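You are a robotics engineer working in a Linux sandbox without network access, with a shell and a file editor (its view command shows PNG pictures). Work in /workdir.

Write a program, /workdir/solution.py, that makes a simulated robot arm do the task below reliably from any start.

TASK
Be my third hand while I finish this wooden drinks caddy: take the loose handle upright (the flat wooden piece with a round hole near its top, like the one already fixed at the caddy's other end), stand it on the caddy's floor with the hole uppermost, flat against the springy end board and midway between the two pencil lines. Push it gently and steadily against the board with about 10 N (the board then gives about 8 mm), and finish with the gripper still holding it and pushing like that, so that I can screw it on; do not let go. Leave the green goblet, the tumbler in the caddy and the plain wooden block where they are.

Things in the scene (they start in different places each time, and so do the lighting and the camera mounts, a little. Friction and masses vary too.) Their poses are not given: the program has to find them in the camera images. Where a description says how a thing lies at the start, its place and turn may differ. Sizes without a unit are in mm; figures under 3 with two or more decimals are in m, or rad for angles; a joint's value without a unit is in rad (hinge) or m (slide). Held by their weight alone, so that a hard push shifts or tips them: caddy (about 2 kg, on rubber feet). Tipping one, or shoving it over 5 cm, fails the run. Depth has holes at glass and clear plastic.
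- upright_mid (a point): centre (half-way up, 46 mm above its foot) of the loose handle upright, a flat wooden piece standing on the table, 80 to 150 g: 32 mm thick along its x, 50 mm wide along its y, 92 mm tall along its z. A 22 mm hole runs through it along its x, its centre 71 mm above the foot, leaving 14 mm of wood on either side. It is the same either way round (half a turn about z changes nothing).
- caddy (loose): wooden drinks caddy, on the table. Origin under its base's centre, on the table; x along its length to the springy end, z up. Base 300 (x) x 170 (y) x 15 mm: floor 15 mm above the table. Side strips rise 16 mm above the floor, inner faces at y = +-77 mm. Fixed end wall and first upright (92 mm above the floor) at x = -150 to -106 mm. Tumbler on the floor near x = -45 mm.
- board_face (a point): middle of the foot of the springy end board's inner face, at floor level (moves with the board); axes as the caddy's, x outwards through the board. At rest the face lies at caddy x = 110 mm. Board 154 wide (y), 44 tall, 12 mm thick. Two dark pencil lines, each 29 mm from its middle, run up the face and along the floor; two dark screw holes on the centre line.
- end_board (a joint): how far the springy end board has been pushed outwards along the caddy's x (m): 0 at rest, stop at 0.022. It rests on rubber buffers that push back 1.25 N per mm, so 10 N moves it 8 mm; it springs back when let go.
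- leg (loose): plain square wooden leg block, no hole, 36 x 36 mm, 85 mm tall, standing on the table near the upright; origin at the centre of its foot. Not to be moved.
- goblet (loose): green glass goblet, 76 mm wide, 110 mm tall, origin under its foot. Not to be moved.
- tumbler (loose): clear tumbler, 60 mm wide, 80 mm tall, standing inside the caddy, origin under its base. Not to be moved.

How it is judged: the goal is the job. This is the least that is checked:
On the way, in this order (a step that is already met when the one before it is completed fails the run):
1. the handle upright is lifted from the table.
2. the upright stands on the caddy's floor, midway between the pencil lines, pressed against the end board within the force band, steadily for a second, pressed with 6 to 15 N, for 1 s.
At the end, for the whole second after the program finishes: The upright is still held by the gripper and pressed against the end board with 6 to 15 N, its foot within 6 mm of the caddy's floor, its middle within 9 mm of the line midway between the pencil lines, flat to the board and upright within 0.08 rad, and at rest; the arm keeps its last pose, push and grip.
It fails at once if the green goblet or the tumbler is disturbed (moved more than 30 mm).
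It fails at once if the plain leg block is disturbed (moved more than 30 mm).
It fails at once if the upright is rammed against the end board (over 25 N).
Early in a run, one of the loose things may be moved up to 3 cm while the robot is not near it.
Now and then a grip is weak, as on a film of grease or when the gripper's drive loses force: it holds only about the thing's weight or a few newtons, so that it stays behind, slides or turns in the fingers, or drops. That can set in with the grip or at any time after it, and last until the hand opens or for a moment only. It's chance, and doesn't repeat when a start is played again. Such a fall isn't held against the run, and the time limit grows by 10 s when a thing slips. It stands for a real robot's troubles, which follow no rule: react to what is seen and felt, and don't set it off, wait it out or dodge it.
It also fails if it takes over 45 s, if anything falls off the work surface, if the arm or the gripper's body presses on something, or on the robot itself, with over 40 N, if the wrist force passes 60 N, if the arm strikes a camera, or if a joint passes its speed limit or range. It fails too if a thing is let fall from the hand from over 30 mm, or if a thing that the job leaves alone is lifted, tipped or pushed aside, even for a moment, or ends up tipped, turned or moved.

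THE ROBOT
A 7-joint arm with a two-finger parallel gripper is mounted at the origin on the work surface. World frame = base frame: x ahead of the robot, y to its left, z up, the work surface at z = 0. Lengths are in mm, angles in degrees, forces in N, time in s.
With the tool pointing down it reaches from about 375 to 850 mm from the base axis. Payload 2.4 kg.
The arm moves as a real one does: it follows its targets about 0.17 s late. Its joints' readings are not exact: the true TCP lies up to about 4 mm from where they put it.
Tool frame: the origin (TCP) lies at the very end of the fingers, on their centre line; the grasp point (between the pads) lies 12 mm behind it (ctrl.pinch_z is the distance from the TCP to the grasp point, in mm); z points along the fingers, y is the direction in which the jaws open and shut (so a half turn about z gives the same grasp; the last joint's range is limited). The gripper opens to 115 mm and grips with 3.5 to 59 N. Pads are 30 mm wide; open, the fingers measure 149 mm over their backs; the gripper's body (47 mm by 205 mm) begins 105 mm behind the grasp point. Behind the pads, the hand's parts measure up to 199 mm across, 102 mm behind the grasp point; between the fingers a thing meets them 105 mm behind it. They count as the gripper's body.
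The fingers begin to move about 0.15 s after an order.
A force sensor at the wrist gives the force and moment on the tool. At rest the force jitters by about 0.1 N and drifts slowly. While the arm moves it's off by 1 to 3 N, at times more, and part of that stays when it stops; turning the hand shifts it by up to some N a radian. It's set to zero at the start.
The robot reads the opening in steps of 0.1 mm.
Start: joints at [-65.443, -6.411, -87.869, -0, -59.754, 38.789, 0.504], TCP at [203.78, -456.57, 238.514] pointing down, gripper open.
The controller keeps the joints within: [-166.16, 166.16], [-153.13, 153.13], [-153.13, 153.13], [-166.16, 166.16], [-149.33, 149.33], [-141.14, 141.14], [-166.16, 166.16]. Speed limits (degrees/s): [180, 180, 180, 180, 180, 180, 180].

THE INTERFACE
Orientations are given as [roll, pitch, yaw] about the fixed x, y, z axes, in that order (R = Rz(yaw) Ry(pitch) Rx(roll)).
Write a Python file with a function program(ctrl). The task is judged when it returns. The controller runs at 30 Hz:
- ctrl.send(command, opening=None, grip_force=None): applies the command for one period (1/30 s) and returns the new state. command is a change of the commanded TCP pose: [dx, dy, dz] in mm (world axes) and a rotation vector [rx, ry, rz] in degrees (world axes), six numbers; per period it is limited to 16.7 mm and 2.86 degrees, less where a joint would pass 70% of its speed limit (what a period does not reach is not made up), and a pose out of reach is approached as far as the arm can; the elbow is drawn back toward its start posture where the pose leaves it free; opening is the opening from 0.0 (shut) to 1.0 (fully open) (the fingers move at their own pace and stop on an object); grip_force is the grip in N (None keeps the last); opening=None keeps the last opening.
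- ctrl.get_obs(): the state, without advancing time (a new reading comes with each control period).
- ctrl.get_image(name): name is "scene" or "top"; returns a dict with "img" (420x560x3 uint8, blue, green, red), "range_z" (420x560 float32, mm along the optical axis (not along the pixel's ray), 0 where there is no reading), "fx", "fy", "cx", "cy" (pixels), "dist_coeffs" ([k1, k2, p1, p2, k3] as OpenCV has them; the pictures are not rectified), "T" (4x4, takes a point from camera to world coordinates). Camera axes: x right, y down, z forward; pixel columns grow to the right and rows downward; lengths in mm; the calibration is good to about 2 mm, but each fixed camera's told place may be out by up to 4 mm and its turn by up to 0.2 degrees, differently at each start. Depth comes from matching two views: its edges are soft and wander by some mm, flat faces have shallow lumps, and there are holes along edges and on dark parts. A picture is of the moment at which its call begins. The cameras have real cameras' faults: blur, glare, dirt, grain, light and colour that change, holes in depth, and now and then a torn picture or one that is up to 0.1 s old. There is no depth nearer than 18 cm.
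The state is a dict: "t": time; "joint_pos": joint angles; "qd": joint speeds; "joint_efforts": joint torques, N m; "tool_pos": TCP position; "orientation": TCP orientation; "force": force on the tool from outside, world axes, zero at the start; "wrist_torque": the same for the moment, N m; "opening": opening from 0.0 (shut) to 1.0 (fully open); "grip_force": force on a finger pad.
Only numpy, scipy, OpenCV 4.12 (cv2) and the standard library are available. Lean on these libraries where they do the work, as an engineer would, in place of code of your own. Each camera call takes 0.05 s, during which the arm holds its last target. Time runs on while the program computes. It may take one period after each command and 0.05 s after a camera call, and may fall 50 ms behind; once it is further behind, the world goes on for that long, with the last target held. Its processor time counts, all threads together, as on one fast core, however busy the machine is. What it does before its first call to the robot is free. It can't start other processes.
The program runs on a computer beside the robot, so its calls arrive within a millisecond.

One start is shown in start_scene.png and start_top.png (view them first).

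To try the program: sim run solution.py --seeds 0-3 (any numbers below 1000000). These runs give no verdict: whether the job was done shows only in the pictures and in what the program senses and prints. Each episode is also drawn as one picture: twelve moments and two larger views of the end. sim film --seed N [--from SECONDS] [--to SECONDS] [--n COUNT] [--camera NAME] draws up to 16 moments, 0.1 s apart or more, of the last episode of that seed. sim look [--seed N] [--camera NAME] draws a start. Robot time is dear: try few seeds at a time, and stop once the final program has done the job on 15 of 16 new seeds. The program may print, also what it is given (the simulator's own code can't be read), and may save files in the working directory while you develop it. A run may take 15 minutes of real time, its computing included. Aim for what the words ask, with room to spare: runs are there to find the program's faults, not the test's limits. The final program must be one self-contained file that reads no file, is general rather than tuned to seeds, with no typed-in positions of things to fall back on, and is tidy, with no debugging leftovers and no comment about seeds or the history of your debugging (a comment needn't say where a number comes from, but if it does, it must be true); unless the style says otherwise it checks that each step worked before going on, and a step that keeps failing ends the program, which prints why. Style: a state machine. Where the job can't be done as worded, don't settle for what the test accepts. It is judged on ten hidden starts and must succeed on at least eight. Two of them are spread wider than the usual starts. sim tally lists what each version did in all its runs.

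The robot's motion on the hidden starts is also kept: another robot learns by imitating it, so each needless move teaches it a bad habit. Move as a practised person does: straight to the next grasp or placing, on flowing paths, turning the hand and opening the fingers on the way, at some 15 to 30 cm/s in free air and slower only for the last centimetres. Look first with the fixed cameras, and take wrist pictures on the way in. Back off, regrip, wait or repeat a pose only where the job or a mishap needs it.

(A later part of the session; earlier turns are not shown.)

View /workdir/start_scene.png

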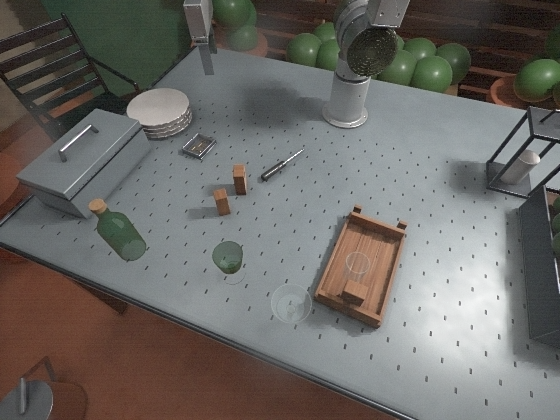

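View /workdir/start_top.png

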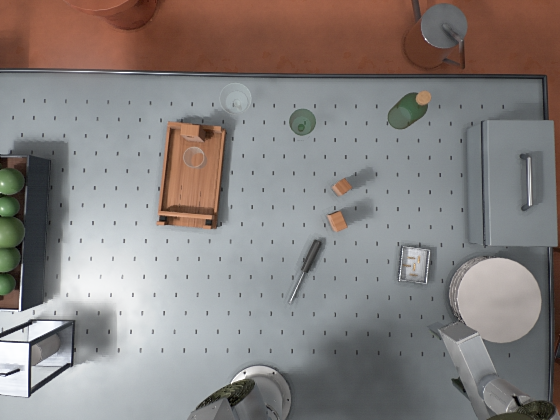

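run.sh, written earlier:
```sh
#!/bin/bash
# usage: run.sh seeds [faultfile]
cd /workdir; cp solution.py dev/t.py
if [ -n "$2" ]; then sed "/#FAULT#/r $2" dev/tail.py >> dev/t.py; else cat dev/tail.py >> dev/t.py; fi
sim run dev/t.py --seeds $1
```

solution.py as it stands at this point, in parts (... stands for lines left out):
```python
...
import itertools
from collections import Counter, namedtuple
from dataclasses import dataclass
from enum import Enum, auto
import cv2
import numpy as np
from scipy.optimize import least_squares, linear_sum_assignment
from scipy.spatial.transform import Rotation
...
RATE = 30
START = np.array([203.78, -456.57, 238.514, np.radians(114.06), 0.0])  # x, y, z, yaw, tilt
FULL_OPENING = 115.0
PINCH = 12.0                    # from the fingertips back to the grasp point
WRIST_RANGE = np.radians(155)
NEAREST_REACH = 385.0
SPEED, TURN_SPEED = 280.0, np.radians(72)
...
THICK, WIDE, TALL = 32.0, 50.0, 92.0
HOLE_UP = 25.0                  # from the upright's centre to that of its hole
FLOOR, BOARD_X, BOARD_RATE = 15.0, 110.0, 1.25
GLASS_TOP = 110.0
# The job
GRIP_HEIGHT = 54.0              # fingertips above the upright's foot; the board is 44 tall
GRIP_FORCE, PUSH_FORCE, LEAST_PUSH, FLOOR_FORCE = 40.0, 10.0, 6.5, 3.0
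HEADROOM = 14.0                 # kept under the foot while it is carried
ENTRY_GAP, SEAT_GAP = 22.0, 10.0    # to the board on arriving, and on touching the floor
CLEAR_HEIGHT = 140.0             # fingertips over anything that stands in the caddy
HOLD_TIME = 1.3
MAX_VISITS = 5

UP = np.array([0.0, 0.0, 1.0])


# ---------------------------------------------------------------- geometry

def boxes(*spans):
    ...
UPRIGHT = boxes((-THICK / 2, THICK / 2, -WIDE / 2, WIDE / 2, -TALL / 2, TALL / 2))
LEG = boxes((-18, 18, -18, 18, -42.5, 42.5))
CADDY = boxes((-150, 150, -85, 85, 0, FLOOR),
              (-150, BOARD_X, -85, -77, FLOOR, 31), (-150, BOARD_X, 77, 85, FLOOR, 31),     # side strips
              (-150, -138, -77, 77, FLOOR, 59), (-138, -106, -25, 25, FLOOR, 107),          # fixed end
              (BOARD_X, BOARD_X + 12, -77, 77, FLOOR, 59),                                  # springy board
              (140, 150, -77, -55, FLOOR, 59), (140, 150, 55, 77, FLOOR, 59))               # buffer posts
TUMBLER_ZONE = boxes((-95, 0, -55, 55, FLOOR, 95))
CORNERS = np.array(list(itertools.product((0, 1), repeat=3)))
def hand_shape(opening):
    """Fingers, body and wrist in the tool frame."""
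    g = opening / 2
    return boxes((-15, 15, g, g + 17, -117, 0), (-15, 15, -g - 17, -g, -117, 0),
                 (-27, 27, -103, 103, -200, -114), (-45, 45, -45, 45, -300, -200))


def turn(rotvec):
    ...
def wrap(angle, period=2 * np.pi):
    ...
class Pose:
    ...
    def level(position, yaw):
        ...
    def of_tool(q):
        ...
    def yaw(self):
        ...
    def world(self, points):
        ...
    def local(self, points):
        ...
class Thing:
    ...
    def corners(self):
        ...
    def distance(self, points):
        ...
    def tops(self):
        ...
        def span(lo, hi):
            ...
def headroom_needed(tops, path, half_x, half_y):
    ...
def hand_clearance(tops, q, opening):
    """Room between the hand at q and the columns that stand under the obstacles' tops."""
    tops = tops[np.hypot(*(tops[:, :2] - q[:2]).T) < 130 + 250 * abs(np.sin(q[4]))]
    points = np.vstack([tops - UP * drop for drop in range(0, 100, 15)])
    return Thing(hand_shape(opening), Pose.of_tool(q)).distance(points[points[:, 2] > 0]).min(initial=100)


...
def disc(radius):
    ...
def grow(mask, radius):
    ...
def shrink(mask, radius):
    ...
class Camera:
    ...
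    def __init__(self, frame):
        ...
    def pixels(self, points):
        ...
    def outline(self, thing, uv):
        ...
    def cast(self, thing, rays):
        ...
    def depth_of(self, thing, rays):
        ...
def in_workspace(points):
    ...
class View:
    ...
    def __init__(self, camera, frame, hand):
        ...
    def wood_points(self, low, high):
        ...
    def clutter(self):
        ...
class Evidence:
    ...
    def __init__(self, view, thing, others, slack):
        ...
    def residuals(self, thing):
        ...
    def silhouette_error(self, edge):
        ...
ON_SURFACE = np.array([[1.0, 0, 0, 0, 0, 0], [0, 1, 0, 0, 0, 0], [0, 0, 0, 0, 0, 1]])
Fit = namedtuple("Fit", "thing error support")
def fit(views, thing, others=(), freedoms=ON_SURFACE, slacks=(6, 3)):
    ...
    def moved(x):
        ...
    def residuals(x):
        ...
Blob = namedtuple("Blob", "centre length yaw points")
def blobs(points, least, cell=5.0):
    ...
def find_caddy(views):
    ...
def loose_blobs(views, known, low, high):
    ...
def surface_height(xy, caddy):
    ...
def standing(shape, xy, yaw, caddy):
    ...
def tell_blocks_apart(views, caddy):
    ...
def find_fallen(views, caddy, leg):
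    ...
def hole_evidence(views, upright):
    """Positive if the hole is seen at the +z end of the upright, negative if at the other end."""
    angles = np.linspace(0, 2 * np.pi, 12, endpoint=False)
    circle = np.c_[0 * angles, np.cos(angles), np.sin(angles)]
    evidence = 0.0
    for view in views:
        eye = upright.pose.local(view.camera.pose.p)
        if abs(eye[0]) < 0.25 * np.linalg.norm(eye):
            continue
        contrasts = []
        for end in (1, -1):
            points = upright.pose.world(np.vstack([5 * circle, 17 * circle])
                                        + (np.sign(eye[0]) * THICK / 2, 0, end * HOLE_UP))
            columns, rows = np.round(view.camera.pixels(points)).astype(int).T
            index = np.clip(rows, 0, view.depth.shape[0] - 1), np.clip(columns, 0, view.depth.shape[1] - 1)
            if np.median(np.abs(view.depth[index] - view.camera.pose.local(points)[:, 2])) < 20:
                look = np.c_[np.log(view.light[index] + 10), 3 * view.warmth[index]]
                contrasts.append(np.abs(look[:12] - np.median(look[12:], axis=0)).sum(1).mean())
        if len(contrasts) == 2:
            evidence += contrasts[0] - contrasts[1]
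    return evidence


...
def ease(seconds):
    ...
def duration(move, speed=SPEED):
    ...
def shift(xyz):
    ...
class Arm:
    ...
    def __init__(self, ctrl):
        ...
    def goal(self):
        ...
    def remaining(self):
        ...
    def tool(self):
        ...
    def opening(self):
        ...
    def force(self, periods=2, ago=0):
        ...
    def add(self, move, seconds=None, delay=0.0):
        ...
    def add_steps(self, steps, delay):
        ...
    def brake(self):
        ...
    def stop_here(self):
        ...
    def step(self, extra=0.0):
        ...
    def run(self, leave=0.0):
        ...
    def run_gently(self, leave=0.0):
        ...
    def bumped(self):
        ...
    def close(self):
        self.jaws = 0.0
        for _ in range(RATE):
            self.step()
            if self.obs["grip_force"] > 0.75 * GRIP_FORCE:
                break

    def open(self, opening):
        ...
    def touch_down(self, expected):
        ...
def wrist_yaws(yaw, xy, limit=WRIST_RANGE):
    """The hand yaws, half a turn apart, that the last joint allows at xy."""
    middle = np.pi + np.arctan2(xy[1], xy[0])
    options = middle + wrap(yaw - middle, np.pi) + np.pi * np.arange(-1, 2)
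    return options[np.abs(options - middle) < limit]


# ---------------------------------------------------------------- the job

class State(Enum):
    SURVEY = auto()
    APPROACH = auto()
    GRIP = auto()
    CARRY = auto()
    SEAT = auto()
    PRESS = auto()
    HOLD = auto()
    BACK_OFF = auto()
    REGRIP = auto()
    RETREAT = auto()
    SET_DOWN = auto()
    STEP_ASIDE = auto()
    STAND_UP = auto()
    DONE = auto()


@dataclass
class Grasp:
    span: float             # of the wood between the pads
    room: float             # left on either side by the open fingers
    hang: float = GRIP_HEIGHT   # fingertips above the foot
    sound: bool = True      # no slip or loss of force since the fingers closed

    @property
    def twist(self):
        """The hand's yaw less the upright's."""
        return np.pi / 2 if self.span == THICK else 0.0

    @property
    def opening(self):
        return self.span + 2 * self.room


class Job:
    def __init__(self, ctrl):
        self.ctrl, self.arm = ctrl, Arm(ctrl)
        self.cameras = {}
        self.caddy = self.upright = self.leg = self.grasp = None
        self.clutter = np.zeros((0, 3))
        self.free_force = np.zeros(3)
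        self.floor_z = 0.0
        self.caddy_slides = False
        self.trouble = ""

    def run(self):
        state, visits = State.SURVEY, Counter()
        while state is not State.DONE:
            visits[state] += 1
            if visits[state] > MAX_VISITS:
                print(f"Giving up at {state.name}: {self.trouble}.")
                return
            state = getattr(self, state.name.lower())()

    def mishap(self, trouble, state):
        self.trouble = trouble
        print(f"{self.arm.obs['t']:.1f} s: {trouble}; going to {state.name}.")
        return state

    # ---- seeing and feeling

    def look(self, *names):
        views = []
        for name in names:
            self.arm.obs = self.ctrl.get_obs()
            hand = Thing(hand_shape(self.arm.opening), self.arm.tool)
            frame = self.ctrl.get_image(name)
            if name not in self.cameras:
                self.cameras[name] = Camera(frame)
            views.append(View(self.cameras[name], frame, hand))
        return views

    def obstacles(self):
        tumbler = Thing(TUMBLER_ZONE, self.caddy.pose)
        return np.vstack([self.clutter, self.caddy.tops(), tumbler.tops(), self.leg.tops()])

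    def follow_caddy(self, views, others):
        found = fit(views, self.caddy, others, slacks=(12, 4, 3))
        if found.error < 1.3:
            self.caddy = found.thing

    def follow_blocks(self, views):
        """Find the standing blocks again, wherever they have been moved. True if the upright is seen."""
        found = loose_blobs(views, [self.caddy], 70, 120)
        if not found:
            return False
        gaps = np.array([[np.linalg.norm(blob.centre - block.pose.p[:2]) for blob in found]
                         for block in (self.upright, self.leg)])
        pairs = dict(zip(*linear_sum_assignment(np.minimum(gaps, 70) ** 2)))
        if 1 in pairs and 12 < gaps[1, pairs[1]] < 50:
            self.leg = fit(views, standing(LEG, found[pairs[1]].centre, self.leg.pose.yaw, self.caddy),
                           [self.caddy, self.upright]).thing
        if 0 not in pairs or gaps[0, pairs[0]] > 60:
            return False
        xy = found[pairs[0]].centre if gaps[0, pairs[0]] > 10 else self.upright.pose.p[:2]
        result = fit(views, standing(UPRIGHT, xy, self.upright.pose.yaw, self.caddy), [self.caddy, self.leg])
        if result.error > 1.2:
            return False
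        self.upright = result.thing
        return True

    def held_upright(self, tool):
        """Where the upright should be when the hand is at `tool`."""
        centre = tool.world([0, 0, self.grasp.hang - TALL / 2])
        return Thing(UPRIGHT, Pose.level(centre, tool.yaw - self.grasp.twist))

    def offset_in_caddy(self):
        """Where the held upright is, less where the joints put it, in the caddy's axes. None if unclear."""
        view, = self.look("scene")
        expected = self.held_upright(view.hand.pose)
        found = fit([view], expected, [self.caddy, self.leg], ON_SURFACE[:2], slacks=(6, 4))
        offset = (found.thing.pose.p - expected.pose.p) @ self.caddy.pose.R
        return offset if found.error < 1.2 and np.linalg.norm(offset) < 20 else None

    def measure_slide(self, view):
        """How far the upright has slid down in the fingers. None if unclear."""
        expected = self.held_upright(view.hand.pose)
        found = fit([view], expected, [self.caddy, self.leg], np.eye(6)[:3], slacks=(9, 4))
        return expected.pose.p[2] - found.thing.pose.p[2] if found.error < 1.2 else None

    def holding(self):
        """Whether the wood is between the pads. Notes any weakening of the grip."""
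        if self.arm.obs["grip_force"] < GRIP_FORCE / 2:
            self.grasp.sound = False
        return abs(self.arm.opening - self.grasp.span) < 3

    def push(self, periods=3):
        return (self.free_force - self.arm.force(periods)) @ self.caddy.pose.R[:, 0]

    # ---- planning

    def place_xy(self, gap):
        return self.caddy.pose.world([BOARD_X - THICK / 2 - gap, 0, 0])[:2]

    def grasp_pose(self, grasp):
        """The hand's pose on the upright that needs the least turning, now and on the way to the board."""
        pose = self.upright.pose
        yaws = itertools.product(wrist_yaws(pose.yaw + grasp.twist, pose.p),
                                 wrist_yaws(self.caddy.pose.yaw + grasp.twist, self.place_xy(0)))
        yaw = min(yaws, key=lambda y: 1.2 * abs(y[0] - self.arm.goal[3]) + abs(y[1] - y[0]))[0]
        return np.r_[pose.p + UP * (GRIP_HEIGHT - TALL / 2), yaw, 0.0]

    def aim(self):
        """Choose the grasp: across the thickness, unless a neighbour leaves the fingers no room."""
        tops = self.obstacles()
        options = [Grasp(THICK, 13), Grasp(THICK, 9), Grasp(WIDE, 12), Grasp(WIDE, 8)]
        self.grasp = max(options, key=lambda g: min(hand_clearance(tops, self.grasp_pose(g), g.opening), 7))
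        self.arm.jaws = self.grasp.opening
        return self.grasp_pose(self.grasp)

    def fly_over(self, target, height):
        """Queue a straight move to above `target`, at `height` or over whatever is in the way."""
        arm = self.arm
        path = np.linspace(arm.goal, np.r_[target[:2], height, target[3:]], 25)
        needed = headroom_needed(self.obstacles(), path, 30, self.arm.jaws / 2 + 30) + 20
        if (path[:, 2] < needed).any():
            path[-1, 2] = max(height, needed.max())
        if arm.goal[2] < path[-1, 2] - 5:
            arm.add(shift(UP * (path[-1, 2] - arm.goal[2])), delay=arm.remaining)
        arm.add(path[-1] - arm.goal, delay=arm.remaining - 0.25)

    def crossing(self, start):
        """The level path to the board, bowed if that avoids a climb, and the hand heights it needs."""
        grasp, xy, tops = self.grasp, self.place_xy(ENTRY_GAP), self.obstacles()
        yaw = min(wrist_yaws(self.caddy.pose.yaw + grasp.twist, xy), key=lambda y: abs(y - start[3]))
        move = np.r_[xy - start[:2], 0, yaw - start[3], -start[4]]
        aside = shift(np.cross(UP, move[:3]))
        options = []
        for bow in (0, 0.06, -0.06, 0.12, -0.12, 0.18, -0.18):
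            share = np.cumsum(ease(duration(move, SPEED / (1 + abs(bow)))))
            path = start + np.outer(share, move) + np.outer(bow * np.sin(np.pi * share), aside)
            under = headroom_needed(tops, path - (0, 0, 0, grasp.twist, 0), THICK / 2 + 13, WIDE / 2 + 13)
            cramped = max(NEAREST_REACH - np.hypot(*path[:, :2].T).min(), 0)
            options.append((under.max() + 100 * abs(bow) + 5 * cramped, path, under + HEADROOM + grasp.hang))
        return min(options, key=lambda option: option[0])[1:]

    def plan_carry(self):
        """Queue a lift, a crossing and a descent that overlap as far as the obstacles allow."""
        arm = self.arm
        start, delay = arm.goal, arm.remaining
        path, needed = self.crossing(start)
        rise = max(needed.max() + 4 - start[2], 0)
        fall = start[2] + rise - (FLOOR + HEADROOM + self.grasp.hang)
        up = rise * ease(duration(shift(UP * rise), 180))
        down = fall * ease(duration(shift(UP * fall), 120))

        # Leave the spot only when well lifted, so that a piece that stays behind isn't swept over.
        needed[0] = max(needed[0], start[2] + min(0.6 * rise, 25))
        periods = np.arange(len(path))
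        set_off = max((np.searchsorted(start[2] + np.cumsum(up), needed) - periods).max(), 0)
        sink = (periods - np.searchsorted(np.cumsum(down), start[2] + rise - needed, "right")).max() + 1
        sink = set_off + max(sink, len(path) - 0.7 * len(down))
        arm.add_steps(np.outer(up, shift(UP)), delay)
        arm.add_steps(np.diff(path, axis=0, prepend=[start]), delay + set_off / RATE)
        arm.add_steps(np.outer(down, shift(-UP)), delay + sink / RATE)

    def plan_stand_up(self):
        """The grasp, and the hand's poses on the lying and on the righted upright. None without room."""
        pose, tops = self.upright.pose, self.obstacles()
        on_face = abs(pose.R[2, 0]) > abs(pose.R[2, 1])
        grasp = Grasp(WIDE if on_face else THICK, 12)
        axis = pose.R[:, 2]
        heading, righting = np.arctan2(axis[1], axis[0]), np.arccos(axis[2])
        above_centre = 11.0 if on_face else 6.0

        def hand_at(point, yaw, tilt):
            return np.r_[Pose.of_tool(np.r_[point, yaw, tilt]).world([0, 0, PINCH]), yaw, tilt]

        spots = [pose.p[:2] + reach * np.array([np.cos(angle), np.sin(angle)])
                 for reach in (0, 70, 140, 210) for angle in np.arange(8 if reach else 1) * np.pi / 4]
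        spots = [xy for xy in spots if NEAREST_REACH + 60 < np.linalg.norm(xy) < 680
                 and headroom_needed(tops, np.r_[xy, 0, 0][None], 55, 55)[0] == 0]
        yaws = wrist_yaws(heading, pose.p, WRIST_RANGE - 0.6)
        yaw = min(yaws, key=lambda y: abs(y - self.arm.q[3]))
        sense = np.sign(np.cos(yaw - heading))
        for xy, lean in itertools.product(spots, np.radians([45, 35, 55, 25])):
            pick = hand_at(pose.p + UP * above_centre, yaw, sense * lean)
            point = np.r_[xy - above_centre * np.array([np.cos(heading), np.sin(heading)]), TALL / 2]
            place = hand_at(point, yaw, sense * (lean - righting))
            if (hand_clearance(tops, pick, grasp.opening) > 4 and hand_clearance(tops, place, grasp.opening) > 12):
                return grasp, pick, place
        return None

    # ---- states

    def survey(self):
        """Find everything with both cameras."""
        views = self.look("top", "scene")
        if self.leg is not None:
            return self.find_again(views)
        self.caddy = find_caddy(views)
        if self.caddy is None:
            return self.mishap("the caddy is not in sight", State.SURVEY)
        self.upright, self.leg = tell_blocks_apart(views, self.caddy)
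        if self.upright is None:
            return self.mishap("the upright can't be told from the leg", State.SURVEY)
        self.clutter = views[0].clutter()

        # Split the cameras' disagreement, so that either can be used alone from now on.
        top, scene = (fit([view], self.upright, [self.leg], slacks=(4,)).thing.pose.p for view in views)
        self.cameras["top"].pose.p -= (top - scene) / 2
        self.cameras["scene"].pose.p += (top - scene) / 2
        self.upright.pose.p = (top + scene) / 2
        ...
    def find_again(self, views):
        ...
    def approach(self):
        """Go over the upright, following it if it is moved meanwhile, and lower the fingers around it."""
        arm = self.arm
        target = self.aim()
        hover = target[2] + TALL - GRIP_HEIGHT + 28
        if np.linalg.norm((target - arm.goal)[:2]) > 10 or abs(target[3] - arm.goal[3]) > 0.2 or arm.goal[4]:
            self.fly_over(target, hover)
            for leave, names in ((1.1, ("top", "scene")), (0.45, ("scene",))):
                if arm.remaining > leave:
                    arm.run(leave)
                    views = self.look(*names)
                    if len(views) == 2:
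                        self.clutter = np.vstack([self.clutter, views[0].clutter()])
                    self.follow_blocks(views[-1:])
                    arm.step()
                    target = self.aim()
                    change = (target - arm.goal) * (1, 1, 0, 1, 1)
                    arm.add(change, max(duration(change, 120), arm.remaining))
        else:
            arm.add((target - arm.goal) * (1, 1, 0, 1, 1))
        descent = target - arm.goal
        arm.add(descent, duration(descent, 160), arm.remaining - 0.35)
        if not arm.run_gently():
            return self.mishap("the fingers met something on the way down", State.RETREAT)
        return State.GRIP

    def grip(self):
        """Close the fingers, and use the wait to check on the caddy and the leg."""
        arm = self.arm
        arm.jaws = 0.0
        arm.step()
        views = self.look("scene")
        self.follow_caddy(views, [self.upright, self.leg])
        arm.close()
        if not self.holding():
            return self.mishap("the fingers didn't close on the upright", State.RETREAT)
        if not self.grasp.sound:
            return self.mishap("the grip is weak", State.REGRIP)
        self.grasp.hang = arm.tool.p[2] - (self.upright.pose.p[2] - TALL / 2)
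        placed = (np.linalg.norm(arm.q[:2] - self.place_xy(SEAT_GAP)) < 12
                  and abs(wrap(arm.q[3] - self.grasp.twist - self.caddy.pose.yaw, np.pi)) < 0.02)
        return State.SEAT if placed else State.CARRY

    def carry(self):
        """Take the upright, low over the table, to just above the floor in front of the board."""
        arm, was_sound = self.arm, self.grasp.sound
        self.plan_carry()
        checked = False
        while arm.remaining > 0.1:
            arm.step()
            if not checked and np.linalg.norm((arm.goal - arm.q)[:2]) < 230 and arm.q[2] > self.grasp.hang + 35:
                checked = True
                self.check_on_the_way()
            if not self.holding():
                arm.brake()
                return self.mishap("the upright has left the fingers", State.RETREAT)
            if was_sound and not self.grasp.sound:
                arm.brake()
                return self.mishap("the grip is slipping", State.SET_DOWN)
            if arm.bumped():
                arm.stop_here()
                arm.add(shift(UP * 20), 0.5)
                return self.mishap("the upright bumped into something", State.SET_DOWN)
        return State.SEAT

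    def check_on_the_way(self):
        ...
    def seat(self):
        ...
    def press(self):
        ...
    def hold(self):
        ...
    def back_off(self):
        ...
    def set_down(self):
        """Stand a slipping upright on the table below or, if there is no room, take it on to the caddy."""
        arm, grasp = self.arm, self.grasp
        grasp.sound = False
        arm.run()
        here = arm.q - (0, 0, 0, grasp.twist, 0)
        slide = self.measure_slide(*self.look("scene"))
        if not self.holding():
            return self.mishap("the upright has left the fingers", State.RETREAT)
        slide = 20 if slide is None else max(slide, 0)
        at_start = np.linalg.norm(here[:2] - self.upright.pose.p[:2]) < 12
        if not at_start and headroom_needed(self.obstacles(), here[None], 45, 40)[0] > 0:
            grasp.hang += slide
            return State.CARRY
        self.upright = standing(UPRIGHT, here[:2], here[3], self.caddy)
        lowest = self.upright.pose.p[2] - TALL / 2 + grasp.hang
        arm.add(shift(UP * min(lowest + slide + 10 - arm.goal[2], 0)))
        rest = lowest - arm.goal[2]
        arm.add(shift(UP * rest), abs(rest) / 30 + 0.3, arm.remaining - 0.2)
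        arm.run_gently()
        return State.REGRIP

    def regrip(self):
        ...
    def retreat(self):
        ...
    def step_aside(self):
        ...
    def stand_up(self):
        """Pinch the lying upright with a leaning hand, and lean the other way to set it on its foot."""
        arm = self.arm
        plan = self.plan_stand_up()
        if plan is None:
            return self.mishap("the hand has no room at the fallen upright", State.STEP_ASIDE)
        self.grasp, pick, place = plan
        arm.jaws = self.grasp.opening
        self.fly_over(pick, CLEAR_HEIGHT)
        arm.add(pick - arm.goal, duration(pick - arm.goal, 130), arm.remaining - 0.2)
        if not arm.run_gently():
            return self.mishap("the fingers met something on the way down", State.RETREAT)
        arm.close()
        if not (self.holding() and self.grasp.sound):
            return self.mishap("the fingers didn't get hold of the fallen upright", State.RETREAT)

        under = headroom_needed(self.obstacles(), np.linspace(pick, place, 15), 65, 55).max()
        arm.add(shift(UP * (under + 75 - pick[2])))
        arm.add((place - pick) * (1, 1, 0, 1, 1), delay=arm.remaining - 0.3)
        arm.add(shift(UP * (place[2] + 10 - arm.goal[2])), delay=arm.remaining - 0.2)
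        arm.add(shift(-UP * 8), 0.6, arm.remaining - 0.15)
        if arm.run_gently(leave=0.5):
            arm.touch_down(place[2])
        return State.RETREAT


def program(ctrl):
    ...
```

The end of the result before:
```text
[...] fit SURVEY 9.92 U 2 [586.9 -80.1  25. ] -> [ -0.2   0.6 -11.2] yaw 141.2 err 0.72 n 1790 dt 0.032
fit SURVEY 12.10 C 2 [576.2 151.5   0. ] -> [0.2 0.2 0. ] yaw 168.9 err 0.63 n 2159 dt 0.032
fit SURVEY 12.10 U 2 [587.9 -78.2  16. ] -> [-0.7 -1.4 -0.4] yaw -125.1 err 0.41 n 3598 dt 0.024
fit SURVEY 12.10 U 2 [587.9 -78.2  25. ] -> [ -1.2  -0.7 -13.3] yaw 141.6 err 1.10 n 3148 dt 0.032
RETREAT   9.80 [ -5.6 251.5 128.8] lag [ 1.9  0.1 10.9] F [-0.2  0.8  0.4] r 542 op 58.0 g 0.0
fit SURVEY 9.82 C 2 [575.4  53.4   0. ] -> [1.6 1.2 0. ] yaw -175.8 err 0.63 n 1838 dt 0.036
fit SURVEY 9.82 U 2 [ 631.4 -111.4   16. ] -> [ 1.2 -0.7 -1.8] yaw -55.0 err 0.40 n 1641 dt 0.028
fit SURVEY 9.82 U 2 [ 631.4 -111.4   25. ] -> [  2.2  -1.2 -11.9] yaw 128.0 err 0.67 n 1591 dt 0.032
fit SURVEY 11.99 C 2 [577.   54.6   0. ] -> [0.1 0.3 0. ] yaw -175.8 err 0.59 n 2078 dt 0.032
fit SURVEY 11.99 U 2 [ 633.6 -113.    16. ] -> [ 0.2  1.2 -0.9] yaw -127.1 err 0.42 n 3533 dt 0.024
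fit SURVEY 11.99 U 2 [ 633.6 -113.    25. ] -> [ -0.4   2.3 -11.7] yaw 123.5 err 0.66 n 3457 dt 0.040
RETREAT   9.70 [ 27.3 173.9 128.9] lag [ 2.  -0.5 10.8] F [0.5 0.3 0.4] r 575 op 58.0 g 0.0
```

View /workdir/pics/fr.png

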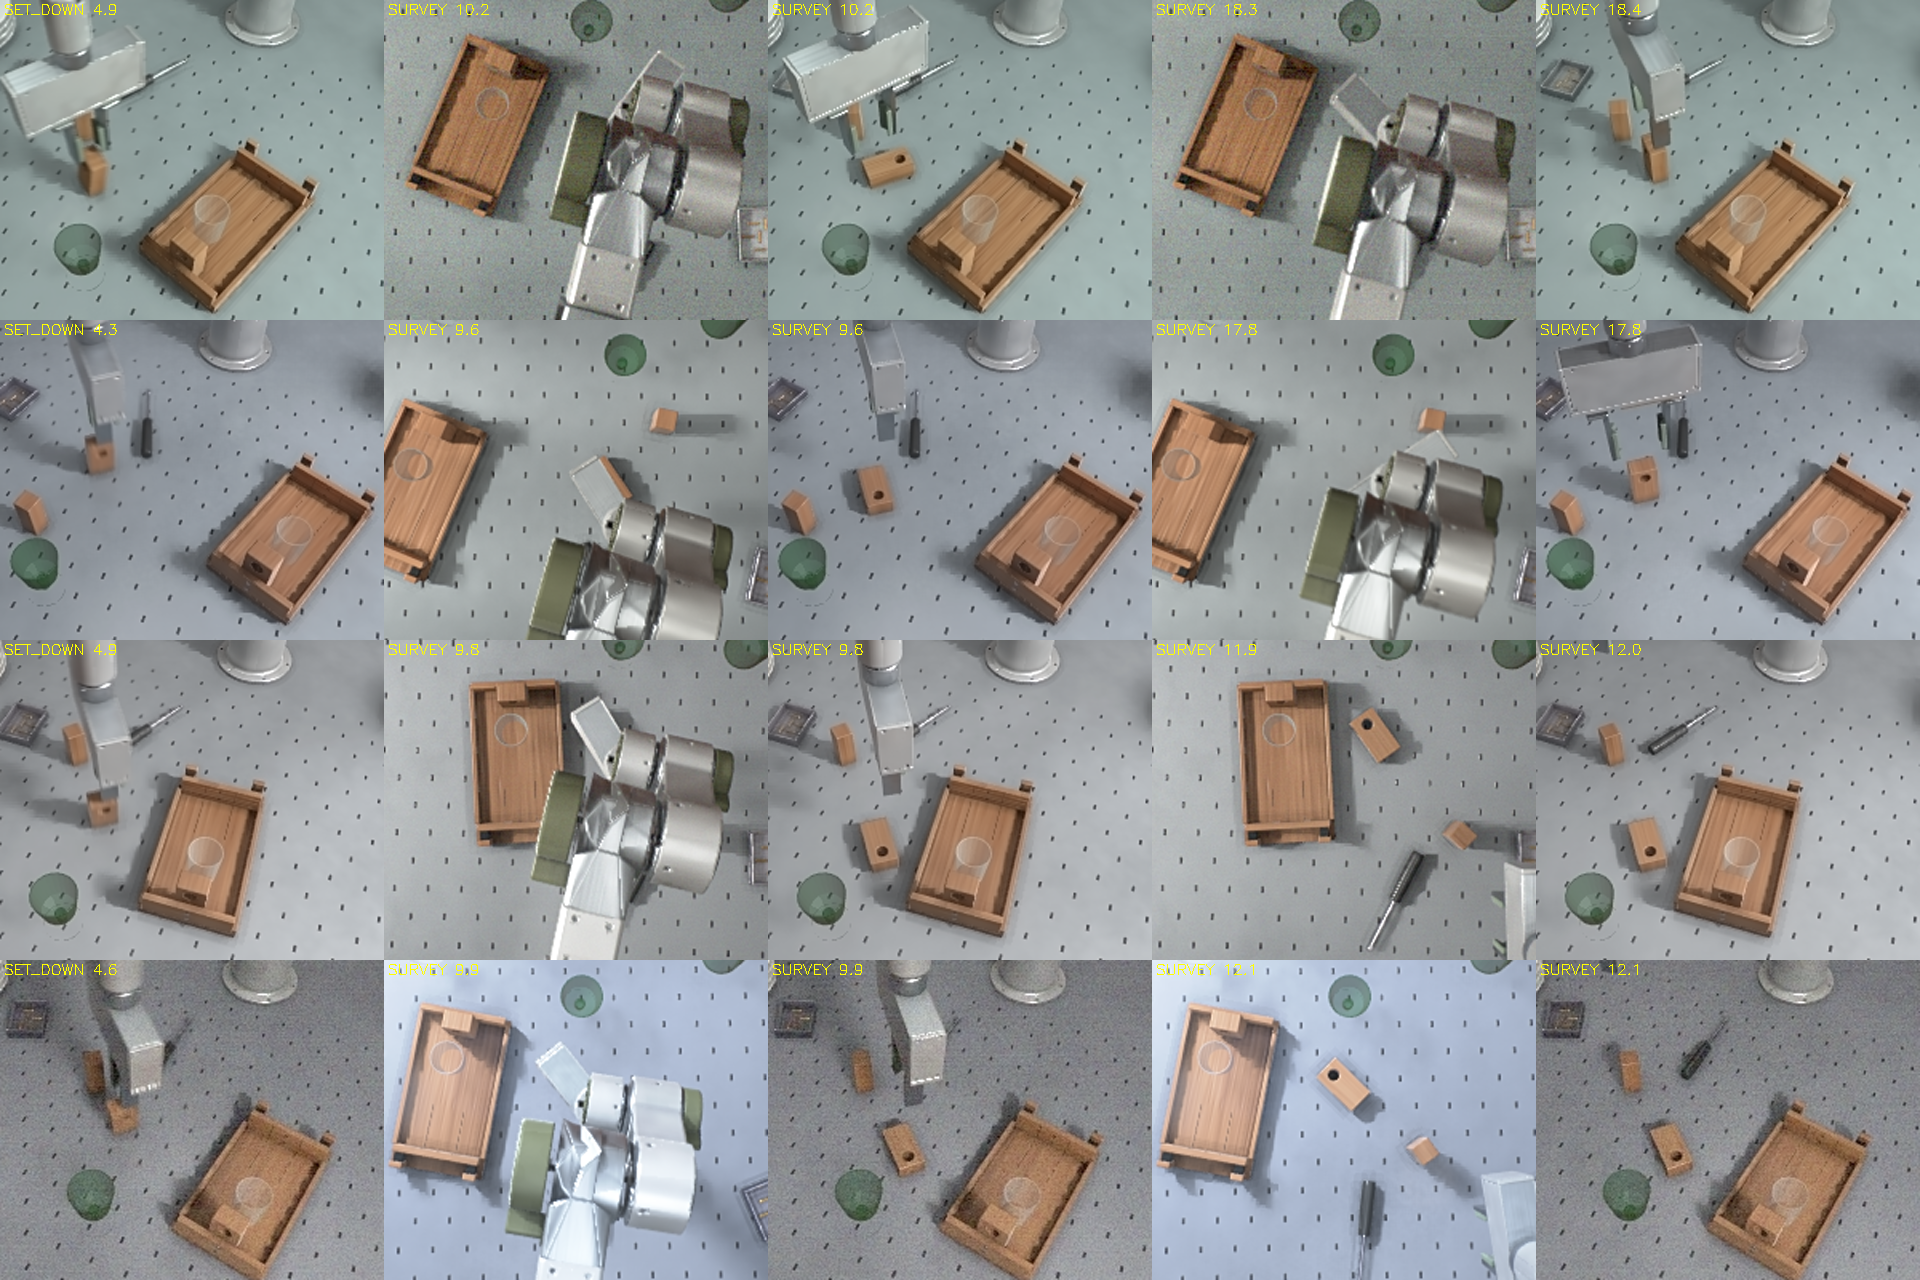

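```bash
cd /workdir; cat > dev/t5.py <<'E'
import sys,pickle,glob,time;sys.path.insert(0,'.')
from solution import *
np.set_printoptions(precision=1,suppress=True)
class C:
    def __init__(s,fr):s.fr=fr;s.i=0
    def get_obs(s):return s.fr[s.i][2]
    def get_image(s,n):s.i+=1;return s.fr[s.i-1][3]
for nm in sys.argv[1:]:
    d=pickle.load(open(glob.glob('data/%s*'%nm)[0],'rb'));fr=[f for f in d['frames'] if f[0]=='SURVEY']
    j=Job(C(fr));j.survey();j.arm.q=d['log'][300][1]
    for k in range(2):
        v=j.look('top','scene');j.follow_caddy(v,[j.leg]);u=find_fallen(v,j.caddy,j.leg);e=[round(hole_evidence([x],u),2) for x in v];print(nm,u.pose.p,u.pose.R[:,2],e)
        if u.pose.R[2,2]>.9:continue
        if sum(e)<0:u.pose.R=u.pose.R@turn([np.pi,0,0])
        j.upright=u;h=np.arctan2(*u.pose.R[1::-1,2]);T=j.obstacles()
        print('  yaws',np.degrees(h),np.degrees(wrist_yaws(h,u.pose.p,WRIST_RANGE-.6)))
        for name,T in(('clutter',j.clutter),('caddy',j.caddy.tops()),('tumb',Thing(TUMBLER_ZONE,j.caddy.pose).tops()),('leg',j.leg.tops())):
            print('  ',name,[round(hand_clearance(T,np.r_[Pose.of_tool(np.r_[u.pose.p+UP*11,h,l]).world([0,0,12]),h,l],74)) for l in np.radians([45,35,25,20,0])])
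        t=time.process_time();print('  ',j.plan_stand_up(),time.process_time()-t)
E
OMP_NUM_THREADS=1 python3 dev/t5.py r_588_96_2063 r_509_237_2061 r_577_54_2057 r_576_151_2056
```

```text
r_588_96_2063 [ 551.2 -139.    15. ] [-0.7  0.7 -0. ] [0.0, np.float32(1.39)]
  yaws 134.8122789245431 [134.8]
   clutter [94, 100, 100, 100, 100]
   caddy [52, 67, 81, 88, 100]
   tumb [42, 51, 60, 64, 100]
   leg [41, 41, 41, 41, 41]
   (Grasp(span=50.0, room=12, hang=54.0, sound=True), array([ 557.2, -145. ,   17.5,    2.4,    0.8]), array([ 552.9, -140.7,   37.7,    2.4,   -0.8])) 0.005362782000000066
r_588_96_2063 [ 550.9 -138.3   46. ] [0. 0. 1.] [0.0, 0.0]
r_509_237_2061 [ 531.6 -125.2   16.6] [ 0.8  0.6 -0. ] [0.0, np.float32(1.16)]
  yaws 35.460754954064704 [215.5]
   clutter [28, 49, 68, 68, 71]
   caddy [100, 100, 100, 100, 100]
   tumb [100, 100, 100, 100, 100]
   leg [42, 41, 41, 42, 100]
   (Grasp(span=50.0, room=12, hang=54.0, sound=True), array([ 524.6, -130.1,   19.1,    3.8,   -0.8]), array([ 529.6, -126.6,   37.7,    3.8,    0.8])) 0.004288692000000038
r_509_237_2061 [ 529.6 -123.8   46. ] [0. 0. 1.] [0.0, np.float32(0.93)]
r_577_54_2057 [ 632.7 -112.1   14.2] [ 0.8  0.6 -0. ] [0.0, 0.0]
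  yaws 37.97767392991269 [218.]
   clutter [-15, -2, 15, 24, 65]
   caddy [9, 26, 29, 30, 32]
   tumb [-11, 0, 11, 17, 35]
   leg [100, 100, 100, 100, 100]
   None 0.051570939999999954
r_577_54_2057 [ 633.8 -111.8   15.1] [ 0.8  0.6 -0. ] [np.float32(1.78), np.float32(1.09)]
  yaws 37.27531517374035 [217.3]
   clutter [-17, -1, 15, 24, 65]
   caddy [8, 27, 29, 30, 32]
   tumb [-11, 0, 12, 18, 36]
   leg [100, 100, 100, 100, 100]
   None 0.0519770799999999
r_576_151_2056 [587.5 -79.6  17. ] [ 0.7  0.7 -0. ] [0.0, np.float32(0.97)]
  yaws 44.5282983881688 [224.5]
   clutter [-19, -9, 0, 7, 40]
   caddy [44, 67, 82, 90, 100]
   tumb [19, 40, 57, 65, 100]
   leg [100, 100, 100, 100, 100]
   None 0.05403432100000005
r_576_151_2056 [587.2 -79.6  15.6] [ 0.7  0.7 -0. ] [np.float32(1.89), np.float32(1.4)]
  yaws 44.563764968809025 [224.6]
   clutter [-20, -11, -1, 6, 39]
   caddy [43, 65, 81, 88, 100]
   tumb [18, 39, 57, 65, 100]
   leg [100, 100, 100, 100, 100]
   None 0.05364879
```

```bash
cd /workdir; cat > dev/ed.py <<'E'
s=open('/workdir/solution.py').read()
def between(a,b,new):
    global s
    i=s.index(a);j=s.index(b,i);s=s[:i]+new+s[j:]
def rep(a,b):
    global s
    assert s.count(a)==1,(a,s.count(a));s=s.replace(a,b)
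def save():open('/workdir/solution.py','w').write(s)
E
python3 - <<'E'
exec(open('dev/ed.py').read())
rep('''(-45, 45, -45, 45, -300, -200))''','''(-45, 45, -45, 45, -270, -200),
                 (-65, 65, -65, 65, -400, -270))''')
rep("130 + 250 *","130 + 350 *")
rep('''            if np.median(np.abs(view.depth[index] - view.camera.pose.local(points)[:, 2])) < 20:
''','''            covered = view.seen[index] & (view.depth[index] < view.camera.pose.local(points)[:, 2] - 30)
            if covered.mean() < 0.1 and view.wood[index][12:].mean() > 0.7:
''')
between('    def plan_stand_up','    # ---- states','''    def plan_stand_up(self):
        """The grasp, and the hand's poses for taking up and setting down the lying upright.

        Where a leaning hand has no room, the piece is only moved, still lying, to where it has.
        """
        pose, tops = self.upright.pose, self.obstacles()
        on_face = abs(pose.R[2, 0]) > abs(pose.R[2, 1])
        grasp = Grasp(WIDE if on_face else THICK, 11)
        lying_height, above_centre = (THICK / 2, 11.0) if on_face else (WIDE / 2, 6.0)
        heading, righting = np.arctan2(pose.R[1, 2], pose.R[0, 2]), np.arccos(pose.R[2, 2])
        yaw = min(wrist_yaws(heading, pose.p, WRIST_RANGE - 0.6), key=lambda y: abs(y - self.arm.q[3]))
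        sense = np.sign(np.cos(yaw - heading))

        def hand_at(point, hand_yaw, lean):
            q = np.r_[point, hand_yaw, sense * lean]
            return np.r_[Pose.of_tool(q).world([0, 0, PINCH]), q[3:]]

        def free(q, margin=12):
            return hand_clearance(tops, q, grasp.opening) > margin

        spots = [pose.p[:2] + reach * np.array([np.cos(angle), np.sin(angle)])
                 for reach in (0, 70, 140, 210, 280) for angle in np.arange(8 if reach else 1) * np.pi / 4]
        spots = [xy for xy in spots if NEAREST_REACH + 60 < np.linalg.norm(xy) < 680
                 and headroom_needed(tops, np.r_[xy, 0, 0][None], 60, 60)[0] == 0]
        targets = [(xy, yaw + swing) for xy in spots for swing in np.radians([0, 45, -45, 90, -90])
                   if abs(yaw + swing - np.pi - np.arctan2(xy[1], xy[0])) < WRIST_RANGE - 0.6]
        for lean in np.radians([45, 35, 25]):
            pick = hand_at(pose.p + UP * above_centre, yaw, lean)
            if free(pick, 5):
                places = (hand_at([*xy, TALL / 2], new_yaw, lean - righting) for xy, new_yaw in targets)
                place = next(filter(free, places), None)
                if place is not None:
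                    return grasp, pick, place
        pick = hand_at(pose.p + UP * above_centre, yaw, 0)
        if free(pick, 2):
            for xy, new_yaw in targets:
                point = [*xy, lying_height + above_centre]
                if all(free(hand_at(point, new_yaw, lean)) for lean in (0.8, -0.8, 0)):
                    return grasp, pick, hand_at(point, new_yaw, np.pi / 2 - righting)
        return None

''')
rep('''        under = headroom_needed(self.obstacles(), np.linspace(pick, place, 15), 65, 55).max()
        arm.add(shift(UP * (under + 75 - pick[2])))
''','''        tops, path = self.obstacles(), np.linspace(pick, place, 9)
        path[:, 2] = headroom_needed(tops, path, 65, 55).max() + 65
        while min(hand_clearance(tops, q, self.grasp.span) for q in path) < 12:
            path[:, 2] += 20
        arm.add(shift(UP * (path[0, 2] - pick[2])))
''')
rep('''        arm.add(shift(-UP * 8), 0.6, arm.remaining - 0.15)
        if arm.run_gently(leave=0.5):''','''        arm.add(shift(-UP * 8), 0.6, arm.remaining - 0.15)
        if arm.run_gently(leave=0.5) and self.holding():''')
rep('''            if self.obs["grip_force"] > 0.75 * GRIP_FORCE:''','''            if self.obs["grip_force"] > 0.75 * GRIP_FORCE or self.opening < THICK / 2:''')
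rep('''        arm.run()
        here = arm.q''','''        arm.add(np.zeros(5), 0.4)
        arm.run()
        here = arm.q''')
rep('''        slide = self.measure_slide(*self.look("scene"))
        if not self.holding():
            return self.mishap("the upright has left the fingers", State.RETREAT)
''','''        if not self.holding():
            return self.mishap("the upright has left the fingers", State.RETREAT)
        slide = self.measure_slide(*self.look("scene"))
''')
rep('''        arm.run_gently()
        return State.REGRIP''','''        while arm.remaining and arm.run_gently(leave=arm.remaining - 0.01):
            if not self.holding():
                arm.brake()
                return self.mishap("the upright has left the fingers", State.RETREAT)
        return State.REGRIP''')
between('    def run(self):\n        state','    # ---- seeing','''    def run(self):
        state = State.SURVEY
        while state is not State.DONE:
            state = getattr(self, state.name.lower())()

    def mishap(self, trouble, state):
        """Report a failed step and go to the state that deals with it, unless it keeps failing."""
        self.troubles[trouble] += 1
        if self.troubles[trouble] > MAX_REPEATS:
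            print(f"Giving up: {trouble}, again and again.")
            return State.DONE
        print(f"{self.arm.obs['t']:.1f} s: {trouble}; going to {state.name}.")
        return state

''')
rep('self.trouble = ""','self.troubles = Counter()');rep("MAX_VISITS = 5","MAX_REPEATS = 3")
rep('''            return self.mishap("the hand has no room at the fallen upright", State.STEP_ASIDE)''','''            print("Giving up: the hand has no room at the fallen upright.")
            return State.DONE''')
save()
E
OMP_NUM_THREADS=1 python3 dev/t5.py r_577_54_2057 r_576_151_2056 | grep -e r_5 -e Grasp -e None;  dev/run.sh 3,5,7,9 dev/f_drop.py
```

```text
r_577_54_2057 [ 632.7 -112.1   14.2] [ 0.8  0.6 -0. ] [0.0, np.float32(1.2)]
   (Grasp(span=50.0, room=11, hang=54.0, sound=True), array([ 628.7, -115.2,   14.3,    3.8,   -0.4]), array([ 634. , -101.3,   41. ,    4.6,    1.1])) 0.01404015599999997
r_577_54_2057 [ 633.8 -111.8   15.1] [ 0.8  0.6 -0. ] [np.float32(1.78), np.float32(1.09)]
   (Grasp(span=50.0, room=11, hang=54.0, sound=True), array([ 629.7, -114.9,   15.3,    3.8,   -0.4]), array([ 635.2, -100.9,   41.2,    4.6,    1.2])) 0.013623324999999964
r_576_151_2056 [587.5 -79.6  17. ] [ 0.7  0.7 -0. ] [0.0, np.float32(0.97)]
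   (Grasp(span=50.0, room=11, hang=54.0, sound=True), array([587.5, -79.6,  16. ,   3.9,  -0. ]), array([587.5, -79.4,  15. ,   4.7,   0. ])) 0.015586865999999922
r_576_151_2056 [587.2 -79.6  15.6] [ 0.7  0.7 -0. ] [np.float32(1.89), np.float32(1.4)]
   (Grasp(span=50.0, room=11, hang=54.0, sound=True), array([587.2, -79.6,  14.6,   3.9,  -0. ]), array([587.2, -79. ,  15. ,   4.7,   0. ])) 0.01489742599999988
seed 3: ran (26.22 s, 0.27 s of it while the program computed)
  peaks (forces smoothed over 0.04 s; joint_speed as a share of its limit): {'wrist_N': 9.83, 'joint_speed': 0.5}
  printed:
    4.8 s: the grip is slipping; going to SET_DOWN.
    5.2 s: the upright has left the fingers; going to RETREAT.
    6.4 s: the upright has fallen over; going to STAND_UP.
    Holding the upright against the board with 9.9 N.
    SURVEY@0.0 APPROACH@0.1 GRIP@3.3 CARRY@3.7 slide=-1.2 SET_DOWN@4.8 RETREAT@5.2 SURVEY@6.4 STAND_UP@6.4 RETREAT@13.4 SURVEY@15.1 APPROACH@15.2 GRIP@17.8 CARRY@18.2 slide=-1.9 SEAT@20.3 side=[-0.  -1.2] PRESS@21.4 HOLD@23.0 side=[0.4 0.1] side=[ 1.1 -0.2]
    r_575_53_2156 Grasp(span=32.0, room=13, hang=np.float64(54.64921217588974), sound=True)
seed 5: ran (46.56 s, 0.46 s of it while the program computed)
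  peaks (forces smoothed over 0.04 s; joint_speed as a share of its limit): {'wrist_N': 13.78, 'joint_speed': 0.42}
  printed:
    4.5 s: the grip is slipping; going to SET_DOWN.
    4.9 s: the upright has left the fingers; going to RETREAT.
    6.1 s: the upright has fallen over; going to STAND_UP.
    13.4 s: the upright lies with its hole out of sight; going to STEP_ASIDE.
    15.6 s: the upright has fallen over; going to STAND_UP.
    23.2 s: the upright has fallen over; going to STAND_UP.
    33.7 s: the grip is slipping; going to SET_DOWN.
    36.1 s: the grip is slipping; going to SET_DOWN.
    Holding the upright against the board with 8.6 N.
    SURVEY@0.0 APPROACH@0.1 GRIP@3.0 CARRY@3.4 SET_DOWN@4.5 RETREAT@4.9 SURVEY@6.0 STAND_UP@6.1 RETREAT@12.0 SURVEY@13.3 STEP_ASIDE@13.4 SURVEY@15.5 STAND_UP@15.6 RETREAT@21.2 SURVEY@23.1 STAND_UP@23.2 RETREAT@28.9 SURVEY@30.4 APPROACH@30.4 GRIP@33.1 CARRY@33.5 SET_DOWN@33.7 slide=-2.4 REGRIP@34.9 GRIP@35.2 CARRY@35.7 SET_DOWN@36.1 slide=6.2 REGRIP@37.5 GRIP@38.1 CARRY@38.6 slide=0.9 SEAT@40.7 side=[0.2 0.7] PRESS@41.9 HOLD@43.4 side=[ 0.6 -1.3] side=[-1.1 -2.1]
    r_574_149_2176 Grasp(span=32.0, room=13, hang=np.float64(54.47731622894733), sound=True)
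seed 7: ran (27.38 s, 0.25 s of it while the program computed)
  peaks (forces smoothed over 0.04 s; joint_speed as a share of its limit): {'wrist_N': 10.53, 'joint_speed': 0.61}
  printed:
    4.5 s: the grip is slipping; going to SET_DOWN.
    4.8 s: the upright has left the fingers; going to RETREAT.
    6.1 s: the upright has fallen over; going to STAND_UP.
    17.7 s: the grip is slipping; going to SET_DOWN.
    Holding the upright against the board with 9.7 N.
    SURVEY@0.0 APPROACH@0.1 GRIP@2.9 CARRY@3.4 SET_DOWN@4.5 RETREAT@4.8 SURVEY@6.0 STAND_UP@6.1 RETREAT@12.9 SURVEY@14.3 APPROACH@14.4 GRIP@17.0 CARRY@17.4 SET_DOWN@17.7 slide=0.1 REGRIP@18.9 GRIP@19.3 CARRY@19.7 slide=-4.8 SEAT@21.7 side=[ 0.5 -0.4] PRESS@22.8 HOLD@24.2 side=[ 0.4 -1.2] side=[ 1.4 -1.2]
    r_570_158_2158 Grasp(span=32.0, room=13, hang=np.float64(54.531427335543334), sound=True)
seed 9: ran (16.34 s, 0.17 s of it while the program computed)
  peaks (forces smoothed over 0.04 s; joint_speed as a share of its limit): {'wrist_N': 9.87, 'joint_speed': 0.2}
  printed:
    4.8 s: the grip is slipping; going to SET_DOWN.
    5.2 s: the upright has left the fingers; going to RETREAT.
    Holding the upright against the board with 9.7 N.
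    SURVEY@0.0 APPROACH@0.1 GRIP@3.3 CARRY@3.7 SET_DOWN@4.8 RETREAT@5.2 SURVEY@6.3 APPROACH@6.4 GRIP@7.8 CARRY@8.2 slide=-0.2 SEAT@10.2 side=[-2.3  1.5] PRESS@11.3 HOLD@13.1 side=[-2.9 -0.4] side=[-3.3 -0.6]
    r_600_130_2151 Grasp(span=32.0, room=13, hang=np.float64(54.51273016535067), sound=True)
seed 3 drawn, picture: /workdir/pics/film_30_3.png
seed 5 drawn, picture: /workdir/pics/film_30_5.png
seed 7 drawn, picture: /workdir/pics/film_30_7.png
seed 9 drawn, picture: /workdir/pics/film_30_9.png
4 run
```

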